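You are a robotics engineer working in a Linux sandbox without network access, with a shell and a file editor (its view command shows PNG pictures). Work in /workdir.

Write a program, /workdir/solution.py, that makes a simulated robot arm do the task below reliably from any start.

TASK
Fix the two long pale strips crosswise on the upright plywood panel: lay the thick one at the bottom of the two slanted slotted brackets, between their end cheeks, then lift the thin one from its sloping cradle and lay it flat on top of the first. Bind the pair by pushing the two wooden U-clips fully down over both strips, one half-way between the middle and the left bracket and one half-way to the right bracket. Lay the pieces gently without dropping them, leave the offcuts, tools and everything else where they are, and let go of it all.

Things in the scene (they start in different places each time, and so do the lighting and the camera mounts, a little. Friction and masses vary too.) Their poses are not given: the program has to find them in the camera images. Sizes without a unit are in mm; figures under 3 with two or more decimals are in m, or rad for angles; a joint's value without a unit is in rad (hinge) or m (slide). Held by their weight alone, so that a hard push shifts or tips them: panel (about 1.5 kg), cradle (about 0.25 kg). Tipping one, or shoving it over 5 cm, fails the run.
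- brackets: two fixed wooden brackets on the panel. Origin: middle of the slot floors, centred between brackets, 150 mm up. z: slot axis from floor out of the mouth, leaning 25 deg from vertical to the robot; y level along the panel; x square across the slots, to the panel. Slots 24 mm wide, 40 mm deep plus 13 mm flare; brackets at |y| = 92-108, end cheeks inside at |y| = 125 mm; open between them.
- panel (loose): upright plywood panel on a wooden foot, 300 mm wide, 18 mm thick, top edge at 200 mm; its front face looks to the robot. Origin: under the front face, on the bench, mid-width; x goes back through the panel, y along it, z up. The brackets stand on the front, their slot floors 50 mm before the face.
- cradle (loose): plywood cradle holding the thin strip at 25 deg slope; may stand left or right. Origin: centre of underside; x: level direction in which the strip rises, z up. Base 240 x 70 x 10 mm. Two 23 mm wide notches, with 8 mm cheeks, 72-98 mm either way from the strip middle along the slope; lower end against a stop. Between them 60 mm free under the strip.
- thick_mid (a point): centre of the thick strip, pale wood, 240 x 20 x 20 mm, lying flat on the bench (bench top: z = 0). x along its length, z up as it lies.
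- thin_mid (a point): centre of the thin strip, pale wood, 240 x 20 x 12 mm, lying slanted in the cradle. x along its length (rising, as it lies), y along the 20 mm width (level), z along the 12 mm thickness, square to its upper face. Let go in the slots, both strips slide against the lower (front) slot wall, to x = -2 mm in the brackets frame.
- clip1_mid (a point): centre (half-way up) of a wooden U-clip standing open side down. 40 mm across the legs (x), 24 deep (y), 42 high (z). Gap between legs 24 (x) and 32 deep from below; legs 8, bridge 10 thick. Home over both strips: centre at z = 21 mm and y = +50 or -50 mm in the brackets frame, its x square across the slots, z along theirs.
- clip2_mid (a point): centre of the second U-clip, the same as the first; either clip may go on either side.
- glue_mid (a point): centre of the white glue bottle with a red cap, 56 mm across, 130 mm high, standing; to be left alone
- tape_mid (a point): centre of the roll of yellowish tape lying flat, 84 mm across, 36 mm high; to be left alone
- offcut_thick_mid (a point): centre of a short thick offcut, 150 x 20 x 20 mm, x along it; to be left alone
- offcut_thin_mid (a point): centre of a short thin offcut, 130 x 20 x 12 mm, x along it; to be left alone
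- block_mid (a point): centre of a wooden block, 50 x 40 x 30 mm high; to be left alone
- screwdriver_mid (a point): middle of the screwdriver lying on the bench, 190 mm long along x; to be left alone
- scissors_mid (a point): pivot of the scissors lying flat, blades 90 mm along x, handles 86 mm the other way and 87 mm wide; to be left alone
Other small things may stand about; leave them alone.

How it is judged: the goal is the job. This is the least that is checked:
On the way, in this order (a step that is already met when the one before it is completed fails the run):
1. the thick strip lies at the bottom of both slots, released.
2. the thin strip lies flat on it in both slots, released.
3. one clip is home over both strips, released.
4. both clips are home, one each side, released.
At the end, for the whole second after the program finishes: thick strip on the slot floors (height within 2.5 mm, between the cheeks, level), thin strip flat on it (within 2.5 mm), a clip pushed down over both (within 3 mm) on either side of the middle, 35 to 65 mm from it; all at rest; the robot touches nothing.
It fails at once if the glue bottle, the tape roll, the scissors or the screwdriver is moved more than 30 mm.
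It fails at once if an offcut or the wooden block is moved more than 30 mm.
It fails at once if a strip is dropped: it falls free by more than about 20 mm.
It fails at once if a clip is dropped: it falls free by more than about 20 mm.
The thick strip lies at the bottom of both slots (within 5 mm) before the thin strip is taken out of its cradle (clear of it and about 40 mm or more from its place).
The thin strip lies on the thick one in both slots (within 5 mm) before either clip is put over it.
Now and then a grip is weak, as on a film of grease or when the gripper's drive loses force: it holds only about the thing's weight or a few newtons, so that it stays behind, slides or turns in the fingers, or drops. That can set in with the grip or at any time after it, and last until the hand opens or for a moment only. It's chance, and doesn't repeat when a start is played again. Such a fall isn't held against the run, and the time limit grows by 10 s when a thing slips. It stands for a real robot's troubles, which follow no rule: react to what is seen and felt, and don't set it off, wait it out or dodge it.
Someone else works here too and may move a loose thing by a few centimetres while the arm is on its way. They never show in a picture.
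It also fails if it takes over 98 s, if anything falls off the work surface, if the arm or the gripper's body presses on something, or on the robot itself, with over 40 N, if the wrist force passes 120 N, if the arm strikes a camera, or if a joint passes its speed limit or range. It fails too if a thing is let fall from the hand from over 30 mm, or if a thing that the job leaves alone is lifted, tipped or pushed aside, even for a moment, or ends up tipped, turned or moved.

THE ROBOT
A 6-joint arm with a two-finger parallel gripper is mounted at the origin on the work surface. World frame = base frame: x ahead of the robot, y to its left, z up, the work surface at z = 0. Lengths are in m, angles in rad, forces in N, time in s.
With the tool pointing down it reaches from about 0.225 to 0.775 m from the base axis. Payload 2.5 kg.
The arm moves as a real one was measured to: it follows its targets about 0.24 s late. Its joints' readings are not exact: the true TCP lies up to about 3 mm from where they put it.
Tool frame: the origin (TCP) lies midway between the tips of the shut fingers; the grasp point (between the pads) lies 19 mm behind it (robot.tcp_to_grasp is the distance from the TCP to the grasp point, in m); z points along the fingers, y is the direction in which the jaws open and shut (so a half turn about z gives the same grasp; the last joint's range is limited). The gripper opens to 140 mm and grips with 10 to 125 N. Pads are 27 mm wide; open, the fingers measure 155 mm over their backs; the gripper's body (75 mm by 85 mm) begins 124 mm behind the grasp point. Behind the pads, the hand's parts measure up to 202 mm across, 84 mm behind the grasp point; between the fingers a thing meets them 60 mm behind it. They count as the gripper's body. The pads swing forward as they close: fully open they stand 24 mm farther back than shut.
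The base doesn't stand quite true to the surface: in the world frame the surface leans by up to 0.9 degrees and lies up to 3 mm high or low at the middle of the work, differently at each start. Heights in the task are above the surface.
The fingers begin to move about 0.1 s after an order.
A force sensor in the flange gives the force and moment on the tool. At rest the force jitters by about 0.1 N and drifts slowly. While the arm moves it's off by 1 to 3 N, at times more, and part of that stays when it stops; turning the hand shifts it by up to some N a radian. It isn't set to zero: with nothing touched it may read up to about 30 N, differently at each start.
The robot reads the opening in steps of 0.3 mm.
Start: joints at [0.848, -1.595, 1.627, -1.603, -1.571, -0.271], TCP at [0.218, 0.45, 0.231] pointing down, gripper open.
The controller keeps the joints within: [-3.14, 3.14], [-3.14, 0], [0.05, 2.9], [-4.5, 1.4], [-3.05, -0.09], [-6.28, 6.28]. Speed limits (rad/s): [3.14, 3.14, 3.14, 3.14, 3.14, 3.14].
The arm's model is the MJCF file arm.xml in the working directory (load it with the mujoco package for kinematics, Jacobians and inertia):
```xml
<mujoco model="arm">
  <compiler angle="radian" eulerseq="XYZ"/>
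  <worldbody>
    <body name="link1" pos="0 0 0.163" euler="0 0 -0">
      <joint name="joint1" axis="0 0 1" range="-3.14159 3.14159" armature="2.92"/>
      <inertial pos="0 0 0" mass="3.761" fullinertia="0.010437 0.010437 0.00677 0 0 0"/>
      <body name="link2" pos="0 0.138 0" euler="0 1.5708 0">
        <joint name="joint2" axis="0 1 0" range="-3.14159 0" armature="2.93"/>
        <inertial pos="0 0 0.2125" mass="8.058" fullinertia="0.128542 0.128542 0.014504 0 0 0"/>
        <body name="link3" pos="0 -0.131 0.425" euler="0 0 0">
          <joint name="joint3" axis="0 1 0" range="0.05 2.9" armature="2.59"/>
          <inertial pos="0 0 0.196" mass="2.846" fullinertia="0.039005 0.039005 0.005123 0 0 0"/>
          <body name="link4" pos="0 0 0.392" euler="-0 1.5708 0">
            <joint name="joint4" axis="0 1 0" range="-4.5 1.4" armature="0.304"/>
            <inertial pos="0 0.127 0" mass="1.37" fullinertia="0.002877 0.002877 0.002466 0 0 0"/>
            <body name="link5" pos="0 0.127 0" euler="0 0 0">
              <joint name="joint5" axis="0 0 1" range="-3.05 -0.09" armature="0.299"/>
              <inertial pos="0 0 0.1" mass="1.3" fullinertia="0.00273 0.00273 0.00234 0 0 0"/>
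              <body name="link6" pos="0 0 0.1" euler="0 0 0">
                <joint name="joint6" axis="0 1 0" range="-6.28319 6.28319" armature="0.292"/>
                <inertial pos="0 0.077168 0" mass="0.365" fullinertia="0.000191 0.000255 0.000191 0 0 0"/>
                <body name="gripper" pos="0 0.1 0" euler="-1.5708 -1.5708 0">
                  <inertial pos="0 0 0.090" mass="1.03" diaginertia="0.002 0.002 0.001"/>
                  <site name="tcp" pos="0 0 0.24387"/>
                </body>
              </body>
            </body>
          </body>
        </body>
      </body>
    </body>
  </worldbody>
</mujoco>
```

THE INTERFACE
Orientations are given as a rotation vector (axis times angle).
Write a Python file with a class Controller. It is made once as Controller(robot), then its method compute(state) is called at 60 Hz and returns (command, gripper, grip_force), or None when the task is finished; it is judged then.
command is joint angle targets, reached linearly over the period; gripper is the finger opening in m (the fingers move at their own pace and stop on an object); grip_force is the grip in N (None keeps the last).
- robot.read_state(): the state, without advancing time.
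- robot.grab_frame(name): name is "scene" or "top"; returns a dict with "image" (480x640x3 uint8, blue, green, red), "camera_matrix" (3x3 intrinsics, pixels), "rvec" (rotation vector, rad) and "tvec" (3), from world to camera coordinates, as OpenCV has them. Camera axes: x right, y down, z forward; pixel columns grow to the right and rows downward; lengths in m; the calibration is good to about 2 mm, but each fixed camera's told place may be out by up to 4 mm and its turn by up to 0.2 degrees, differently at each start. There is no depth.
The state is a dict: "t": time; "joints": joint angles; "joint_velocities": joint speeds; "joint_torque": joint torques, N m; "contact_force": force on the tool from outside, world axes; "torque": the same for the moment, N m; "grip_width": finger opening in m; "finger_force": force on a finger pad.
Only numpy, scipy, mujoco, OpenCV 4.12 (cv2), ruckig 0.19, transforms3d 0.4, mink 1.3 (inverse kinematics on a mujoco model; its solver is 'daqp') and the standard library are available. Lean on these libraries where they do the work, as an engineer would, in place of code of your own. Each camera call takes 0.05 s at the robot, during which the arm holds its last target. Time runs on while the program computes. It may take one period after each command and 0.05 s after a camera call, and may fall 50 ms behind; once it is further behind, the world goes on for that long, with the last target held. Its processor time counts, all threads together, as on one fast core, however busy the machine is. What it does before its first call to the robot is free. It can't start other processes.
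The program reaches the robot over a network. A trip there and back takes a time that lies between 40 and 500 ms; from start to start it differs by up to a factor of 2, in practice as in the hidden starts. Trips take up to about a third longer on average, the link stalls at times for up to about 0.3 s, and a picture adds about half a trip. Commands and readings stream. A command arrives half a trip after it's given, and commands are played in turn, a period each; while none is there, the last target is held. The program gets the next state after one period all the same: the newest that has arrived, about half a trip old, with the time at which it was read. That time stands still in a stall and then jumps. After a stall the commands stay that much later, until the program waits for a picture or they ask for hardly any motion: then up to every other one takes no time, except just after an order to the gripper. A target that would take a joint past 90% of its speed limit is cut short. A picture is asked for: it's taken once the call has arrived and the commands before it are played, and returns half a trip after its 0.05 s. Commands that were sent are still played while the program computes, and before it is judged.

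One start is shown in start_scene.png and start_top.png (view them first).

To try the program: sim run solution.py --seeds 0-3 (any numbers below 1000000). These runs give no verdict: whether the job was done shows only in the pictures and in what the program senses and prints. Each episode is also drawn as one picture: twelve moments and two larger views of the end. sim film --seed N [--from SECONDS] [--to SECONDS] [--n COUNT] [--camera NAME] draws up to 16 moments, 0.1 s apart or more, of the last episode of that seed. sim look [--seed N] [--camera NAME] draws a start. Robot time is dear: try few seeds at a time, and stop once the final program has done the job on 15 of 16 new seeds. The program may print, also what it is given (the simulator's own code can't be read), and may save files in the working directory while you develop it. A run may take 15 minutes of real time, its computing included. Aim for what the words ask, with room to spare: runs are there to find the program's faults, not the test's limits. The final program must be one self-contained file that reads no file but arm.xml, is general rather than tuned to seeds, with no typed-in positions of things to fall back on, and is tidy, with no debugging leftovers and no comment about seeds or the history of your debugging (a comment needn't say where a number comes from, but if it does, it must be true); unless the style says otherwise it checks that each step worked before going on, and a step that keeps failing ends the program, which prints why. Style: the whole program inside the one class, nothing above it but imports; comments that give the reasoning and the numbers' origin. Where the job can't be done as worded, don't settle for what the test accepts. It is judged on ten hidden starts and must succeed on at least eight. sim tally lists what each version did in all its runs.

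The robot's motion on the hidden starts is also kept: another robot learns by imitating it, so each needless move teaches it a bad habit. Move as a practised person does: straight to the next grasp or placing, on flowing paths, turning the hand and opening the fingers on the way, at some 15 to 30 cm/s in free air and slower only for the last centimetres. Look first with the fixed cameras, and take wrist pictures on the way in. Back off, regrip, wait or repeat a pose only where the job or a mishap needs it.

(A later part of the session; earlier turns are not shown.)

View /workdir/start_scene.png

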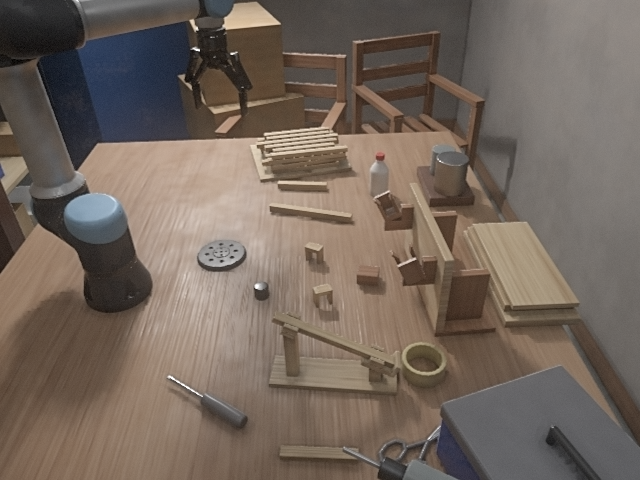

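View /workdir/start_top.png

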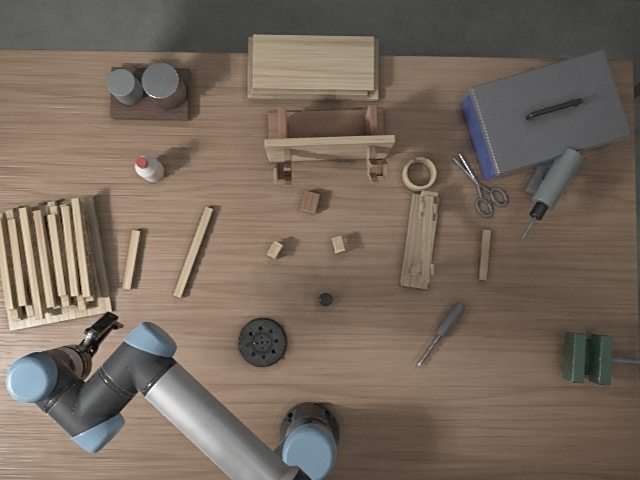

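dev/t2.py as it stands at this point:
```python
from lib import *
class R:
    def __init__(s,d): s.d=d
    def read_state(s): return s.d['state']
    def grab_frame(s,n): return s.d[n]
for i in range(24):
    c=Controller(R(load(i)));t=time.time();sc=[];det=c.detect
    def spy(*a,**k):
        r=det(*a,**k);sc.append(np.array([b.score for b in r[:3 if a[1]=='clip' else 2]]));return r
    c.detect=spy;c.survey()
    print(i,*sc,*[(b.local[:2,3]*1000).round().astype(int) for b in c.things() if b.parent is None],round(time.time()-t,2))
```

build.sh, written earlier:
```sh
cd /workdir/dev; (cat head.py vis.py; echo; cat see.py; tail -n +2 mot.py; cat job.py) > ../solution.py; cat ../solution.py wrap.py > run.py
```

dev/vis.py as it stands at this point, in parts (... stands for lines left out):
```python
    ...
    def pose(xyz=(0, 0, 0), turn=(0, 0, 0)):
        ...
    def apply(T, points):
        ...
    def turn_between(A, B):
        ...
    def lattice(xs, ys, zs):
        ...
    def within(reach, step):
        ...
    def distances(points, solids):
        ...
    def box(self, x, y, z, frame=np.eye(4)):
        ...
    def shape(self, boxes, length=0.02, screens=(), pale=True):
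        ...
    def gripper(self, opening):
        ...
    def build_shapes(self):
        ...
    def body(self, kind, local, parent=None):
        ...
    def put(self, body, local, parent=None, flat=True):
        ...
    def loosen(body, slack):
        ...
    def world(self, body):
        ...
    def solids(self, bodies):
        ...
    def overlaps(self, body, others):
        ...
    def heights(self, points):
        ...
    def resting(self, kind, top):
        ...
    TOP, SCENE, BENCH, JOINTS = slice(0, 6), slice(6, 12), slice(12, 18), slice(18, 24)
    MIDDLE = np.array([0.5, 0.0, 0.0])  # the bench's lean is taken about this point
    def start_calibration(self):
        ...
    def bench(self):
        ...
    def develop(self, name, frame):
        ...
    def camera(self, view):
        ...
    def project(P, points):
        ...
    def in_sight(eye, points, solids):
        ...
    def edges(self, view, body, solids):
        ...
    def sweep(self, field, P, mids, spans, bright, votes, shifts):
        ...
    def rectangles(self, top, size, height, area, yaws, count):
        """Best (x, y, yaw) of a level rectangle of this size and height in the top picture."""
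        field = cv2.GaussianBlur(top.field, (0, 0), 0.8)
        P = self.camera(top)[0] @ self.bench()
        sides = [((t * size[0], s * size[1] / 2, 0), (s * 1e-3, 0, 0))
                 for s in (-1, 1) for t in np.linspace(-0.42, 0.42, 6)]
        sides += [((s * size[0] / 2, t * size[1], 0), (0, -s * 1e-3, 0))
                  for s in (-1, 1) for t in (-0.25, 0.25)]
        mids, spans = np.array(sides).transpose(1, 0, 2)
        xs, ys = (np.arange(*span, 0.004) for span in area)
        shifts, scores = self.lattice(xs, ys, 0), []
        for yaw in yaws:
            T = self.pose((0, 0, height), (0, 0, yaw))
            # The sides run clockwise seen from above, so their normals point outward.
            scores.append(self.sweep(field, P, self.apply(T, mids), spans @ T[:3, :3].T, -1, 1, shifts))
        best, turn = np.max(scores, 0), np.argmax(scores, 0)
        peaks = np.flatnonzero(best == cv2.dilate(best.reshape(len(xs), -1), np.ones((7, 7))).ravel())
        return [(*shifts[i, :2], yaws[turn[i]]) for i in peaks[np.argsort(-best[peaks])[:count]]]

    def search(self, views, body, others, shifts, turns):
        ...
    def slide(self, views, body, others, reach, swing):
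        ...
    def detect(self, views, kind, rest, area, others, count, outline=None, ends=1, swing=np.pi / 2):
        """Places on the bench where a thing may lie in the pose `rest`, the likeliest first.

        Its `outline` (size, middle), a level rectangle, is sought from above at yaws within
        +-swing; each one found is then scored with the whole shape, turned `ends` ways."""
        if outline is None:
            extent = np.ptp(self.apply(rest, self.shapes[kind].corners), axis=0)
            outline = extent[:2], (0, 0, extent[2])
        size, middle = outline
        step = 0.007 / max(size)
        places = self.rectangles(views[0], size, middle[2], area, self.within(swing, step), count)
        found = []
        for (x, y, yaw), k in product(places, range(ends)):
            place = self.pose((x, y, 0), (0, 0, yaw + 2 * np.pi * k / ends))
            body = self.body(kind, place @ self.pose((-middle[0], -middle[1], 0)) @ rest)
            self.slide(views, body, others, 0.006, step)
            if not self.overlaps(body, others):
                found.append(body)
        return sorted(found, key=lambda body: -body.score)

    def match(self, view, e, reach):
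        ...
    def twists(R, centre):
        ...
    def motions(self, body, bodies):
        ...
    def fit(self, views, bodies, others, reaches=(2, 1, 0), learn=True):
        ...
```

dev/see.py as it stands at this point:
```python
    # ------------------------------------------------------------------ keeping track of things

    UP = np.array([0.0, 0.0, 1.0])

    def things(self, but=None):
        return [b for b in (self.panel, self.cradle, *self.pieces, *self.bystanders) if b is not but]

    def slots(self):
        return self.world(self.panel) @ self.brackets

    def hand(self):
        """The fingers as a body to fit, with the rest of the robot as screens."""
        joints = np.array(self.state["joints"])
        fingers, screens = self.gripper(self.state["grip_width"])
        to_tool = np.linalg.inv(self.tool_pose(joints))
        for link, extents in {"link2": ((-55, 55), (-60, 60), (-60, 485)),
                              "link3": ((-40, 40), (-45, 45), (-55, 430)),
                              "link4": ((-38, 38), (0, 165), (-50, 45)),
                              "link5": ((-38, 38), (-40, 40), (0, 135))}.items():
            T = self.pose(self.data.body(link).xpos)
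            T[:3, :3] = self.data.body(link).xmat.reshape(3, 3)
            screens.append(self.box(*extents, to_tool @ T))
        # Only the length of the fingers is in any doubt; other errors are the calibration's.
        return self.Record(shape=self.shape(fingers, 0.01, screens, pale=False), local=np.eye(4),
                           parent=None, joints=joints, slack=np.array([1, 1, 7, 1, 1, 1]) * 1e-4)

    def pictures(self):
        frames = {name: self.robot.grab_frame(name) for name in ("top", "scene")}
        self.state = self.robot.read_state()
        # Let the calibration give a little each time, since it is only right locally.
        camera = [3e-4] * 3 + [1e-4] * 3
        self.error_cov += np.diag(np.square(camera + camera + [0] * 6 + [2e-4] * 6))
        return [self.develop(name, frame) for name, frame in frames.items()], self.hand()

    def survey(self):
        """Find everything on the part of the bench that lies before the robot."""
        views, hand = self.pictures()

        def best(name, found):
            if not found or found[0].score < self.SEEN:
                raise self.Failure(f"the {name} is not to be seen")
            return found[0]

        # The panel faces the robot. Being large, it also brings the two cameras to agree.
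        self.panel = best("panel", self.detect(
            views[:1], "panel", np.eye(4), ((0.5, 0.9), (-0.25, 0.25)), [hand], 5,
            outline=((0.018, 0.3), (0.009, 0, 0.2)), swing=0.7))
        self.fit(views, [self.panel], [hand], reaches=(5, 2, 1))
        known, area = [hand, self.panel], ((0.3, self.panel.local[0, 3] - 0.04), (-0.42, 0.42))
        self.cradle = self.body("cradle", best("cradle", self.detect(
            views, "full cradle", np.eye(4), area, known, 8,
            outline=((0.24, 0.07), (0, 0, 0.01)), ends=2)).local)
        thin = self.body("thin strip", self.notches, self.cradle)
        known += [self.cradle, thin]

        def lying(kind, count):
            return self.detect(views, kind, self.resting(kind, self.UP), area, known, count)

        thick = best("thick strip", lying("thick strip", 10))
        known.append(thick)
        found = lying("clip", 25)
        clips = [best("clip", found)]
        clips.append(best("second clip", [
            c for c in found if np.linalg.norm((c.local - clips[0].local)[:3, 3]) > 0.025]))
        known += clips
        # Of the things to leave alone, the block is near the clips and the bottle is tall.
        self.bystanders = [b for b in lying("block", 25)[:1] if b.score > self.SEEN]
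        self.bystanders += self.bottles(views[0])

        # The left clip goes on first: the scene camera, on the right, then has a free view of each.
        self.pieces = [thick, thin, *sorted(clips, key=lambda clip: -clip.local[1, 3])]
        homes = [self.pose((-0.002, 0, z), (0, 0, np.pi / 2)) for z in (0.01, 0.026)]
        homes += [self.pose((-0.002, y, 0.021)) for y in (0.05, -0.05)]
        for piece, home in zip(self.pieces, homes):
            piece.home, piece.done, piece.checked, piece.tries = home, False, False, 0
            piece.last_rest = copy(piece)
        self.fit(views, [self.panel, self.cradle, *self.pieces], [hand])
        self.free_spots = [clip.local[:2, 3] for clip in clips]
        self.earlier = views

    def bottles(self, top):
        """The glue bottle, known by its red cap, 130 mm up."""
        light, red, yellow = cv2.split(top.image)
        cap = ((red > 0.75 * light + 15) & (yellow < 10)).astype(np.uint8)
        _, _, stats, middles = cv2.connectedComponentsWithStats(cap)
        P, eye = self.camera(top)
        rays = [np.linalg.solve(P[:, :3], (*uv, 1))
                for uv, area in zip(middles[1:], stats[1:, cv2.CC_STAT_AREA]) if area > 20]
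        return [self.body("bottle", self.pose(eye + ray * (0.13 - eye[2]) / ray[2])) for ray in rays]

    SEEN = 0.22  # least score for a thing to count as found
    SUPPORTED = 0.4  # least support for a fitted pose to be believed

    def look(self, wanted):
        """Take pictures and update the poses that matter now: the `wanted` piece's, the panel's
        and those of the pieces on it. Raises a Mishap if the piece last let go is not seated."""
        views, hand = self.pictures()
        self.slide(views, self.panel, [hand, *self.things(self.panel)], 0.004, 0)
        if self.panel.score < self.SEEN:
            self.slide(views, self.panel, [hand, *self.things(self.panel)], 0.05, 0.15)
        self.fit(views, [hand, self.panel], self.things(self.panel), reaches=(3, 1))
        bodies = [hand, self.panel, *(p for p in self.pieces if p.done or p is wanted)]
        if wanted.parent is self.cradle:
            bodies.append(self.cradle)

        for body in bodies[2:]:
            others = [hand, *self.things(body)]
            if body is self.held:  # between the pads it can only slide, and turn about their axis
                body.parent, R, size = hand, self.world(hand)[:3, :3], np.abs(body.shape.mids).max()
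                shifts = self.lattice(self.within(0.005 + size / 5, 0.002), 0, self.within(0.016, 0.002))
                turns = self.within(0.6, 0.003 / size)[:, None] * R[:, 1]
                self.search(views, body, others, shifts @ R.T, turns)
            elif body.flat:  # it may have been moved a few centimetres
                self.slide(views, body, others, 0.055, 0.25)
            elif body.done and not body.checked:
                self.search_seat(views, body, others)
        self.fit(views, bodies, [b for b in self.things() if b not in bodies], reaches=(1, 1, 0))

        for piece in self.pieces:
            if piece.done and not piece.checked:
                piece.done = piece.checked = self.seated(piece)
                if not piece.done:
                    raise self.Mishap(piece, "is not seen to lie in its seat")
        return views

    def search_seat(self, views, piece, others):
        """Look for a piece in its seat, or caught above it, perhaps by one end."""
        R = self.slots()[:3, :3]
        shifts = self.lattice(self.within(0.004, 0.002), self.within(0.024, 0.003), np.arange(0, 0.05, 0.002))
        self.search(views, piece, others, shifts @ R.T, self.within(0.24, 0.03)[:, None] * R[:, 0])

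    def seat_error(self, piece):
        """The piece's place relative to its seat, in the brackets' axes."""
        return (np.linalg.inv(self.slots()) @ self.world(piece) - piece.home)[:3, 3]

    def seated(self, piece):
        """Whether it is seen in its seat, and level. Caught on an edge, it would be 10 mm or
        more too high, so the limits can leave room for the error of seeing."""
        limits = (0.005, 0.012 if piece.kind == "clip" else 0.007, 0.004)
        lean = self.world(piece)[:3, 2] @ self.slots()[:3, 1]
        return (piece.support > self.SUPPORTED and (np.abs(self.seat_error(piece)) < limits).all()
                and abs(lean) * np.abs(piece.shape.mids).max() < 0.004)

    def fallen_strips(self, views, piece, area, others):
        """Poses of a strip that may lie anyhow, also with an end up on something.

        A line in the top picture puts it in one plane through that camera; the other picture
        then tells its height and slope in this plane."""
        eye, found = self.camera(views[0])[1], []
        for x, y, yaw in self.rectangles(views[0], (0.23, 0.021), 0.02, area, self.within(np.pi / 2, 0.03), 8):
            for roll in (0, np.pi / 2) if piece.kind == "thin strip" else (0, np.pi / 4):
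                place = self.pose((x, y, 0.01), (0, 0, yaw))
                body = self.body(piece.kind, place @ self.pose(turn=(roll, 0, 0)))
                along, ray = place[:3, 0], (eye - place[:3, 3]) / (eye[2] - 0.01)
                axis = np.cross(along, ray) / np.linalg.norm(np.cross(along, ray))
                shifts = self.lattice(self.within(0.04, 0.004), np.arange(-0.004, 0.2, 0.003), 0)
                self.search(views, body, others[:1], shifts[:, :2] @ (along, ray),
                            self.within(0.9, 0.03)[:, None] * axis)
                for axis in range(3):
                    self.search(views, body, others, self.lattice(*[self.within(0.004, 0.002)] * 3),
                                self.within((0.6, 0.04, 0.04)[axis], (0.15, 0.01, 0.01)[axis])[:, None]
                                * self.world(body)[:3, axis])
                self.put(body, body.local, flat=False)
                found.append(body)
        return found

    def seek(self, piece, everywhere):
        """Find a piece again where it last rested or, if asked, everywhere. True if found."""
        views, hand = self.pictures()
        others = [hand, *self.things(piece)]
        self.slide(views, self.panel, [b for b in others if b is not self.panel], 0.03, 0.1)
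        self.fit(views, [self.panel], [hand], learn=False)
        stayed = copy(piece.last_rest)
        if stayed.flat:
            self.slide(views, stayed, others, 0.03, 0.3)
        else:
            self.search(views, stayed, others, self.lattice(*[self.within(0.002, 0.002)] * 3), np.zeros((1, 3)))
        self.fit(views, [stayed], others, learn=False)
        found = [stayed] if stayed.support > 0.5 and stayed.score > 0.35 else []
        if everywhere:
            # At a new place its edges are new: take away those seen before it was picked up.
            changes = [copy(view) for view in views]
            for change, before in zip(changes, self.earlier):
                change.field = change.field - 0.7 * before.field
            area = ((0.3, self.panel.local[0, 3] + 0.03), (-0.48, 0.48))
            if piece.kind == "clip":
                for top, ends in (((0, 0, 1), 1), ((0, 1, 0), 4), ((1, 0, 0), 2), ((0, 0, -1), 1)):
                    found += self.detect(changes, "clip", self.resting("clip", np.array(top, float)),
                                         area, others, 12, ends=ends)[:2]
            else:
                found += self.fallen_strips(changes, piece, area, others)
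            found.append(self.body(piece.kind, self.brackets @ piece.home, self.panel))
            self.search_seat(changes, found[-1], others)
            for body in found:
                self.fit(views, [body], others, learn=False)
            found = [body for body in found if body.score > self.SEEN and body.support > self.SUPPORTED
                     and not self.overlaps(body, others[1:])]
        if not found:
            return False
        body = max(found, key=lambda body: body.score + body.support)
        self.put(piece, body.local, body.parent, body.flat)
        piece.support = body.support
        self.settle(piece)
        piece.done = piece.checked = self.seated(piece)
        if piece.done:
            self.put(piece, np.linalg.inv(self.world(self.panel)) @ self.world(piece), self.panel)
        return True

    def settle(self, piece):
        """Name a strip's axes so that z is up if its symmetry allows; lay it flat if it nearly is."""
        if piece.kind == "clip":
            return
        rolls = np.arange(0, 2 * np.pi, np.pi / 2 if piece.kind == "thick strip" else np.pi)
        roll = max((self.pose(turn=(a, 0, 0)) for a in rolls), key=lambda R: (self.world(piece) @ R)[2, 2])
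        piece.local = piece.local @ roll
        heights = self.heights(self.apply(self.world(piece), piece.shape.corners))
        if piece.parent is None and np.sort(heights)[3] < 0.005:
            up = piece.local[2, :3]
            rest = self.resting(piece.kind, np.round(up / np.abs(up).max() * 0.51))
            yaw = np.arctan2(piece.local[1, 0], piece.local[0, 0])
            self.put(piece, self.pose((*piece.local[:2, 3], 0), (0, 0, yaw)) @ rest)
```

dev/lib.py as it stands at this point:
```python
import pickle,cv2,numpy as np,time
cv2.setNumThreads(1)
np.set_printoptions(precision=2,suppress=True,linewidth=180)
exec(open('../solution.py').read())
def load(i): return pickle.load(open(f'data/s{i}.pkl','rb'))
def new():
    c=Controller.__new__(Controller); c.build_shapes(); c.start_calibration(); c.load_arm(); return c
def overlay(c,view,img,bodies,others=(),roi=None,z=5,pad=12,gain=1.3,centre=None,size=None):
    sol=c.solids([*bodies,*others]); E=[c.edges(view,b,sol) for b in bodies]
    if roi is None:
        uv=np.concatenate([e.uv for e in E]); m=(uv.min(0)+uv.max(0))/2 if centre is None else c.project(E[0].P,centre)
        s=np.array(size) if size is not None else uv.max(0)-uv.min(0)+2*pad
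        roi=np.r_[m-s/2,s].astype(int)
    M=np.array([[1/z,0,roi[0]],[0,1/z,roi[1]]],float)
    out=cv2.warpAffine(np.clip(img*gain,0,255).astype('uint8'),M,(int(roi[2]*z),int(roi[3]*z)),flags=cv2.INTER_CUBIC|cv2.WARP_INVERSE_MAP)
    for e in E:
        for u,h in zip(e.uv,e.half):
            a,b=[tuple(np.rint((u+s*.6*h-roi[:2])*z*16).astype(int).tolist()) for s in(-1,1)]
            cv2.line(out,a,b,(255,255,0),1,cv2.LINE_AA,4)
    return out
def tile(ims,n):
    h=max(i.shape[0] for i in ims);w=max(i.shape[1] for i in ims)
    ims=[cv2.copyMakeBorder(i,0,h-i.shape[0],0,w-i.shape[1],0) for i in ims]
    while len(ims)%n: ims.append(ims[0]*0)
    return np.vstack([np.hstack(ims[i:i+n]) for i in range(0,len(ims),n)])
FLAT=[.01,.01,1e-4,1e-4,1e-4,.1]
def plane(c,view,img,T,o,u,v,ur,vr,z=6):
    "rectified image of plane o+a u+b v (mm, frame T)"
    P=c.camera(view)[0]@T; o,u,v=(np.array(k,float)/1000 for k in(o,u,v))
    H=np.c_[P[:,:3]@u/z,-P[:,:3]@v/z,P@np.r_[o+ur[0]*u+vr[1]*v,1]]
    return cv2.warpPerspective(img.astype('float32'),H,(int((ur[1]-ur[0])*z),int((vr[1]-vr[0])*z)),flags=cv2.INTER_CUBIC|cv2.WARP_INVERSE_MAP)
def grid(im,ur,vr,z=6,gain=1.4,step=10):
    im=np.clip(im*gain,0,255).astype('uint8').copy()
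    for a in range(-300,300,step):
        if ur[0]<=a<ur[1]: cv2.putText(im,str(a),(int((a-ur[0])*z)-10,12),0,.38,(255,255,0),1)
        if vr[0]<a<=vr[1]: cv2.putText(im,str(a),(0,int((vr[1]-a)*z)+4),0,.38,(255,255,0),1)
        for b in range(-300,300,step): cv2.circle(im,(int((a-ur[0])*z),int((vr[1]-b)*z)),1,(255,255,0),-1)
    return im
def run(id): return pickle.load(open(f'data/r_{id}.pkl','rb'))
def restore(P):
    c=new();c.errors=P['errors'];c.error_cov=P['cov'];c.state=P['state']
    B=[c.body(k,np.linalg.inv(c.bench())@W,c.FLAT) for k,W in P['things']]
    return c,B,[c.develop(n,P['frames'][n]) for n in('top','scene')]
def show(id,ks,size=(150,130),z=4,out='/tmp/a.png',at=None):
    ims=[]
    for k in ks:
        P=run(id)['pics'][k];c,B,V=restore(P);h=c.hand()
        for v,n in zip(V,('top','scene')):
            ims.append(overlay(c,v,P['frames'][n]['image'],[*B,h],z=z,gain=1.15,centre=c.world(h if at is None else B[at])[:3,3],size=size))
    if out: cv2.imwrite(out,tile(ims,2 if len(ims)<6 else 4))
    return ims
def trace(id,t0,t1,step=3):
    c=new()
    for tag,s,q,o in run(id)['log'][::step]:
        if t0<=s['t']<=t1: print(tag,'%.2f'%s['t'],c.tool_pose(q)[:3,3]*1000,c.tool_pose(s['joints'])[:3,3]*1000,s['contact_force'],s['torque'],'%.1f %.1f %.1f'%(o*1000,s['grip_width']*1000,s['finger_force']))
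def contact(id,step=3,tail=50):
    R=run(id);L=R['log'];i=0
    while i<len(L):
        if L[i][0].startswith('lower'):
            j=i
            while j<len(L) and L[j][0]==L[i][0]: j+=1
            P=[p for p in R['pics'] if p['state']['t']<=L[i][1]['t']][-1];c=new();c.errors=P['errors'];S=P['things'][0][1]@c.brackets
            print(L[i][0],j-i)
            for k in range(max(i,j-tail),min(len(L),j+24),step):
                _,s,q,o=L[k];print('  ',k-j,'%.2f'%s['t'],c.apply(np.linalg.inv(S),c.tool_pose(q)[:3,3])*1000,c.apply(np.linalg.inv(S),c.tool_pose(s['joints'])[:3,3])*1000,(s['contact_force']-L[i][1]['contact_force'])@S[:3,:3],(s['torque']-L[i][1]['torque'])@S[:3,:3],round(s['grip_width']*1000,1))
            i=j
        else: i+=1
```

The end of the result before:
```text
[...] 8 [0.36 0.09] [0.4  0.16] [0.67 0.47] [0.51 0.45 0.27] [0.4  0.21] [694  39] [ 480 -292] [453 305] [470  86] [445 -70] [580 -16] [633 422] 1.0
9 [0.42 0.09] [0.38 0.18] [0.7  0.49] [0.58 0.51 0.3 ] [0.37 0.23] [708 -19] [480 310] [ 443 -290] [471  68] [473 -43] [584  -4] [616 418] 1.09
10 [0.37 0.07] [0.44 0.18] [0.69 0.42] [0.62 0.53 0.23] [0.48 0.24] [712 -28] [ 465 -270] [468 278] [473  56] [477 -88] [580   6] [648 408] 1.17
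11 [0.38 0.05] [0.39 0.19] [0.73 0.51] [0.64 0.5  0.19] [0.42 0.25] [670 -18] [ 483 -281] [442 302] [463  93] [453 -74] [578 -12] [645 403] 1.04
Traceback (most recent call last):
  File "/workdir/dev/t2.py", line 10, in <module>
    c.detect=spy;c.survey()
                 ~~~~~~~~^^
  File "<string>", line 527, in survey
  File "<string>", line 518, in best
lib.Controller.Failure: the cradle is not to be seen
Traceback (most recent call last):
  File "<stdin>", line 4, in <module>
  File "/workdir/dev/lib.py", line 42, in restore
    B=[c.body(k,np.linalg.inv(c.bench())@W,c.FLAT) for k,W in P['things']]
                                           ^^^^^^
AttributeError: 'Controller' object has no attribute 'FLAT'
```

```bash
cd /workdir/dev; sed -i 's/W,c.FLAT) for/W) for/' lib.py; python - <<'E'
s=open('vis.py').read()
s=s.replace('''            # The sides run clockwise seen from above, so their normals point outward.
            scores.append(self.sweep(field, P, self.apply(T, mids), spans @ T[:3, :3].T, -1, 1, shifts))''','''            # The normals point outward. In shade the inside need not be brighter: a weak vote.
            scores.append(self.sweep(field, P, self.apply(T, mids), spans @ T[:3, :3].T, -0.3, 1, shifts))''')
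open('vis.py','w').write(s)
s=open('see.py').read()
s=s.replace('area, known, 8,','area, known, 20,')
open('see.py','w').write(s)
E
sh build.sh; cat > t2.py <<'E'
from lib import *
class R:
    def __init__(s,d): s.d=d
    def read_state(s): return s.d['state']
    def grab_frame(s,n): return s.d[n]
ims=[]
for i in range(24):
    d=load(i);c=Controller(R(d));t=time.time();sc=[];det=c.detect;rk=[];rect=c.rectangles
    def spr(*a):
        c._r=rect(*a);return c._r
    def spy(*a,**k):
        r=det(*a,**k);sc.append(np.array([b.score for b in r[:3 if a[1]=='clip' else 2]]))
        rk.append(max(int(np.argmin([np.linalg.norm(b.local[:2,3]-p[:2]) for p in c._r])) for b in r[:2 if a[1]=='clip' else 1]));return r
    c.detect=spy;c.rectangles=spr;c.survey()
    print(i,*sc,rk,round(time.time()-t,2))
    ims.append(overlay(c,c.earlier[0],d['top']['image'],c.things(),roi=(130,100,370,210),z=1.4,gain=1.1))
cv2.imwrite('/tmp/a.png',tile(ims,4))
E
OMP_NUM_THREADS=1 python t2.py
python - <<'E'
from lib import *
P=run('002679')['pics'];k0=P[0]['things'][2][1]
P=P[1];P['things']=[(k+' strip' if k in('thick','thin') else k,W) for k,W in P['things']]
c,B,V=restore(P);b=c.body('thick strip',np.linalg.inv(c.bench())@k0);c.slide(V,b,[c.hand()],.055,.25);print((c.world(b)-k0)[:3,3]*1000,b.score)
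Pm=c.camera(V[0])[0];m=np.array([[.5,.01,0]]);d=c.project(Pm,m+[1e-3,0,0])-c.project(Pm,m);print(np.c_[d[:,1],-d[:,0]],c.project(Pm,m+[0,1e-3,0])-c.project(Pm,m))
E
```

View /tmp/a.png

```text
0 [0.33 0.08] [0.45 0.17] [0.87 0.58] [0.59 0.57 0.23] [0.4 0.2] [0, 0, 0, 1, 0] 1.39
1 [0.4  0.09] [0.4  0.18] [0.7  0.42] [0.57 0.55 0.23] [0.38 0.35] [0, 0, 0, 1, 0] 1.24
2 [0.41 0.11] [0.37 0.17] [0.69 0.45] [0.54 0.54 0.29] [0.4  0.23] [0, 0, 0, 1, 0] 1.28
3 [0.34 0.07] [0.42 0.18] [0.66 0.43] [0.66 0.55 0.36] [0.41 0.36] [0, 0, 0, 1, 1] 1.27
4 [0.37 0.09] [0.38 0.13] [0.67 0.48] [0.66 0.58 0.23] [0.34 0.23] [0, 0, 0, 1, 1] 1.22
5 [0.37 0.11] [0.38 0.19] [0.62 0.42] [0.61 0.52 0.25] [0.33 0.32] [1, 0, 0, 1, 0] 1.26
6 [0.36 0.08] [0.33 0.19] [0.78 0.53] [0.61 0.57 0.28] [0.39 0.2 ] [0, 0, 0, 1, 0] 1.28
7 [0.36 0.07] [0.39 0.21] [0.66 0.46] [0.58 0.5  0.25] [0.44 0.43] [0, 0, 0, 3, 11] 1.35
8 [0.36 0.08] [0.4  0.16] [0.68 0.47] [0.51 0.45 0.27] [0.4  0.33] [0, 0, 0, 1, 0] 1.27
9 [0.42 0.1 ] [0.38 0.18] [0.7  0.49] [0.58 0.51 0.3 ] [0.37 0.29] [0, 0, 0, 1, 1] 1.34
10 [0.37 0.07] [0.44 0.18] [0.69 0.42] [0.62 0.53 0.23] [0.47 0.36] [0, 0, 0, 1, 0] 1.39
11 [0.38 0.05] [0.39 0.19] [0.73 0.51] [0.64 0.5  0.21] [0.42 0.25] [0, 0, 0, 1, 0] 1.23
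[-11.    46.2   -0.12] 0.5648605997088503
[[-0.38 -0.01]] [[-0.38 -0.01]]
Traceback (most recent call last):
  File "/workdir/dev/t2.py", line 14, in <module>
    c.detect=spy;c.rectangles=spr;c.survey()
                                  ~~~~~~~~^^
  File "<string>", line 527, in survey
  File "<string>", line 518, in best
lib.Controller.Failure: the cradle is not to be seen
```

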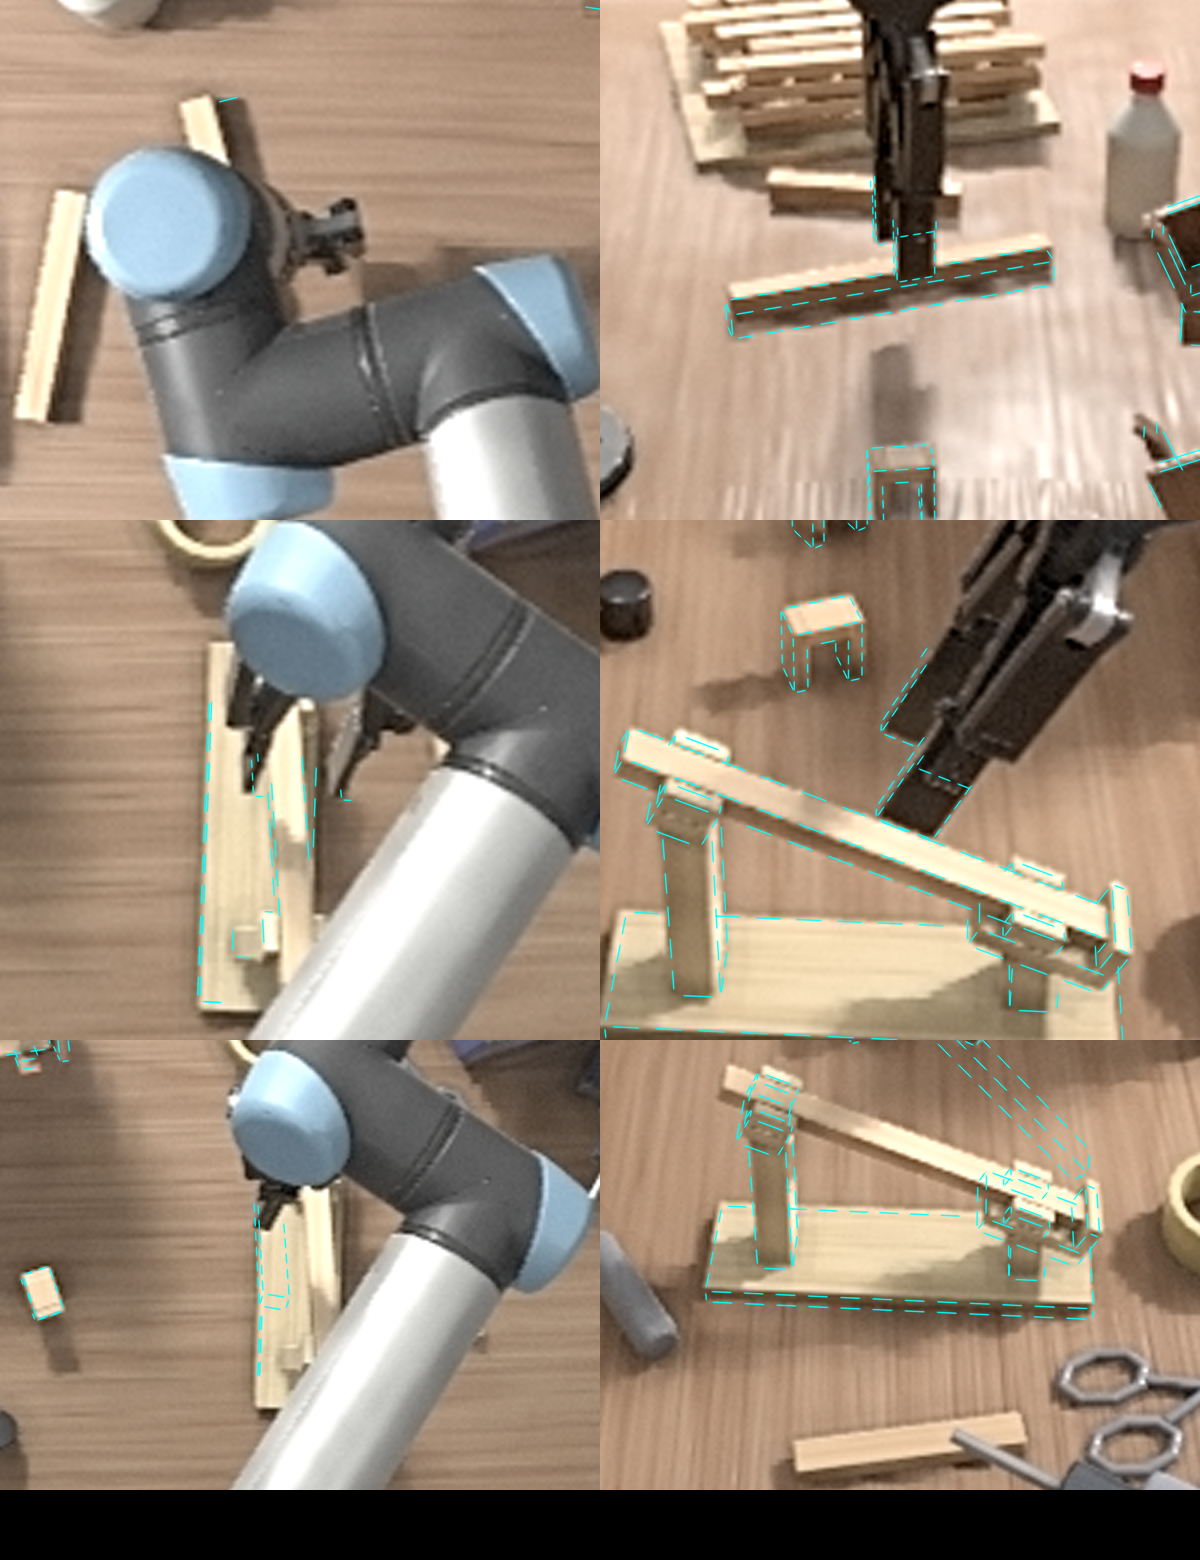

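```bash
cd /workdir/dev; cat > t6.py <<'E'
from lib import *
d=load(12);c=new();V=[c.develop(n,d[n]) for n in('top','scene')]
for r in c.rectangles(V[0],(.24,.07),.01,((.3,.64),(-.42,.42)),c.within(np.pi/2,.029),12):print(np.array(r)*[1e3,1e3,57.3])
b=c.body('full cradle',c.pose((.489,-.275,0),(0,0,np.pi-.22)));c.slide(V,b,[],.01,.15);print(b.score,b.local,np.degrees(np.arctan2(b.local[1,0],b.local[0,0])))
cv2.imwrite('/tmp/a.png',tile([overlay(c,V[0],d['top']['image'],[b],z=6,pad=25),cv2.resize(cv2.convertScaleAbs(d['top']['image'][170:310,370:470],alpha=1.3),None,fx=6,fy=6)],2))
E
python t6.py
```

View /tmp/a.png

```text
[ 500.   -276.    -14.96]
[ 440.   -260.    -14.96]
[444.   224.     1.66]
[ 576.   -296.    -14.96]
[344.   220.     1.66]
[ 540.   -288.    -14.96]
[ 404.   -248.    -16.62]
[456.   308.     1.66]
[392.   224.     1.66]
[460.   260.     1.66]
[ 604.   -304.    -14.96]
[424.   304.   -88.07]
0.45883039434421735 [[-0.96 -0.26  0.    0.49]
 [ 0.26 -0.96  0.   -0.28]
 [ 0.    0.    1.    0.  ]
 [ 0.    0.    0.    1.  ]] 164.64300575612117
```

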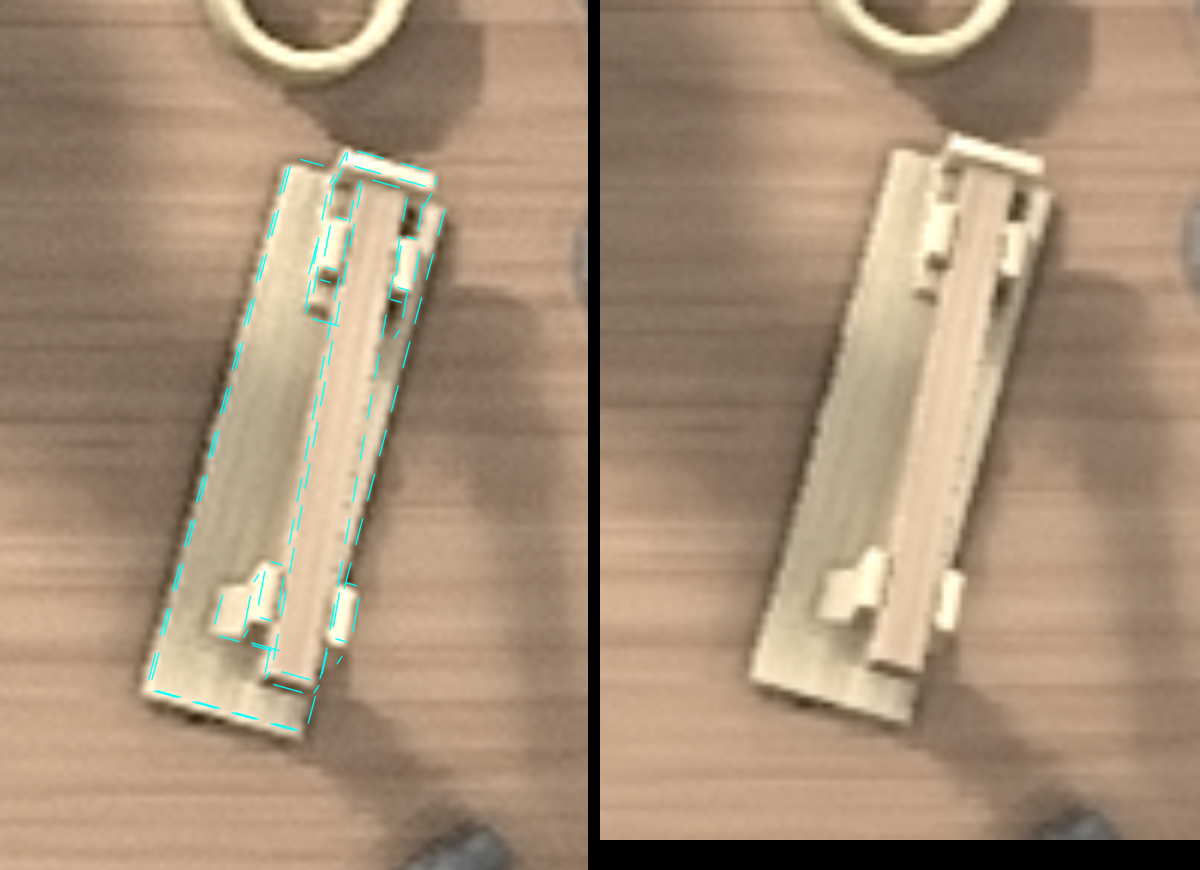

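```bash
cd /workdir/dev; sed -i 's/self.slide(views, body, others, 0.006, step)/self.slide(views, body, others, 0.015, step)/' vis.py; sed -i 's/area, known, 20,/area, known, 10,/; s/lying("clip", 25)/lying("clip", 20)/; s/lying("block", 25)/lying("block", 20)/' see.py; sh build.sh; OMP_NUM_THREADS=1 python t2.py
```

View /tmp/a.png

```text
0 [0.33 0.08] [0.45 0.29] [0.87 0.58] [0.59 0.57 0.23] [0.4  0.24] [0, 0, 0, 1, 0] 1.34
1 [0.4  0.11] [0.4  0.18] [0.7  0.42] [0.57 0.55 0.23] [0.38 0.35] [0, 0, 0, 1, 0] 1.42
2 [0.41 0.11] [0.37 0.17] [0.69 0.47] [0.54 0.54 0.2 ] [0.4  0.22] [0, 0, 0, 1, 0] 1.53
3 [0.34 0.07] [0.42 0.18] [0.66 0.48] [0.66 0.55 0.36] [0.41 0.36] [0, 0, 0, 1, 1] 1.38
4 [0.37 0.09] [0.46 0.21] [0.67 0.48] [0.66 0.58 0.23] [0.35 0.34] [0, 0, 0, 1, 5] 1.28
5 [0.37 0.11] [0.38 0.19] [0.62 0.42] [0.61 0.52 0.25] [0.33 0.32] [1, 0, 0, 1, 0] 1.4
6 [0.36 0.08] [0.33 0.19] [0.78 0.53] [0.61 0.57 0.28] [0.39 0.2 ] [0, 0, 0, 1, 0] 1.32
7 [0.36 0.08] [0.39 0.21] [0.66 0.46] [0.58 0.5  0.24] [0.44 0.43] [0, 0, 0, 3, 11] 1.28
8 [0.36 0.09] [0.4  0.16] [0.68 0.47] [0.51 0.45 0.23] [0.4  0.33] [0, 0, 0, 1, 0] 1.26
9 [0.42 0.11] [0.38 0.18] [0.7  0.49] [0.58 0.51 0.3 ] [0.37 0.29] [0, 0, 0, 1, 1] 1.31
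10 [0.37 0.09] [0.44 0.18] [0.69 0.42] [0.62 0.53 0.23] [0.47 0.36] [0, 0, 0, 1, 0] 1.33
11 [0.38 0.07] [0.39 0.19] [0.73 0.52] [0.64 0.5  0.19] [0.42 0.25] [0, 0, 0, 1, 0] 1.18
12 [0.35 0.09] [0.48 0.2 ] [0.79 0.48] [0.59 0.43 0.23] [0.26 0.24] [0, 0, 0, 1, 0] 1.33
13 [0.42 0.07] [0.41 0.4 ] [0.8 0.5] [0.63 0.57 0.28] [0.37 0.21] [0, 1, 0, 1, 0] 1.31
14 [0.37 0.06] [0.47 0.15] [0.7  0.48] [0.58 0.57 0.28] [0.41 0.22] [0, 0, 0, 1, 0] 1.26
15 [0.44 0.08] [0.45 0.2 ] [0.74 0.49] [0.68 0.62 0.32] [0.54 0.3 ] [0, 0, 0, 1, 0] 1.37
16 [0.36 0.09] [0.44 0.2 ] [0.64 0.46] [0.59 0.58 0.24] [0.49 0.27] [0, 0, 0, 1, 0] 1.31
17 [0.36 0.08] [0.39 0.2 ] [0.72 0.47] [0.74 0.6  0.28] [0.4 0.3] [0, 0, 0, 1, 0] 1.21
18 [0.34 0.08] [0.45 0.14] [0.66 0.46] [0.6  0.59 0.26] [0.36 0.22] [0, 0, 0, 1, 0] 1.27
19 [0.42 0.09] [0.39 0.39] [0.66 0.47] [0.63 0.53 0.27] [0.47 0.47] [0, 1, 0, 1, 12] 1.27
20 [0.39 0.07] [0.41 0.14] [0.64 0.41] [0.62 0.6  0.16] [0.47 0.38] [0, 0, 0, 1, 0] 1.25
21 [0.39 0.09] [0.41 0.22] [0.67 0.46] [0.62 0.59 0.27] [0.43 0.37] [0, 0, 0, 1, 1] 1.37
22 [0.36 0.1 ] [0.35 0.19] [0.68 0.45] [0.61 0.58 0.22] [0.34 0.25] [0, 0, 0, 1, 0] 1.33
23 [0.37 0.07] [0.34 0.15] [0.68 0.43] [0.52 0.46 0.21] [0.38 0.23] [1, 0, 0, 1, 0] 1.36
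```

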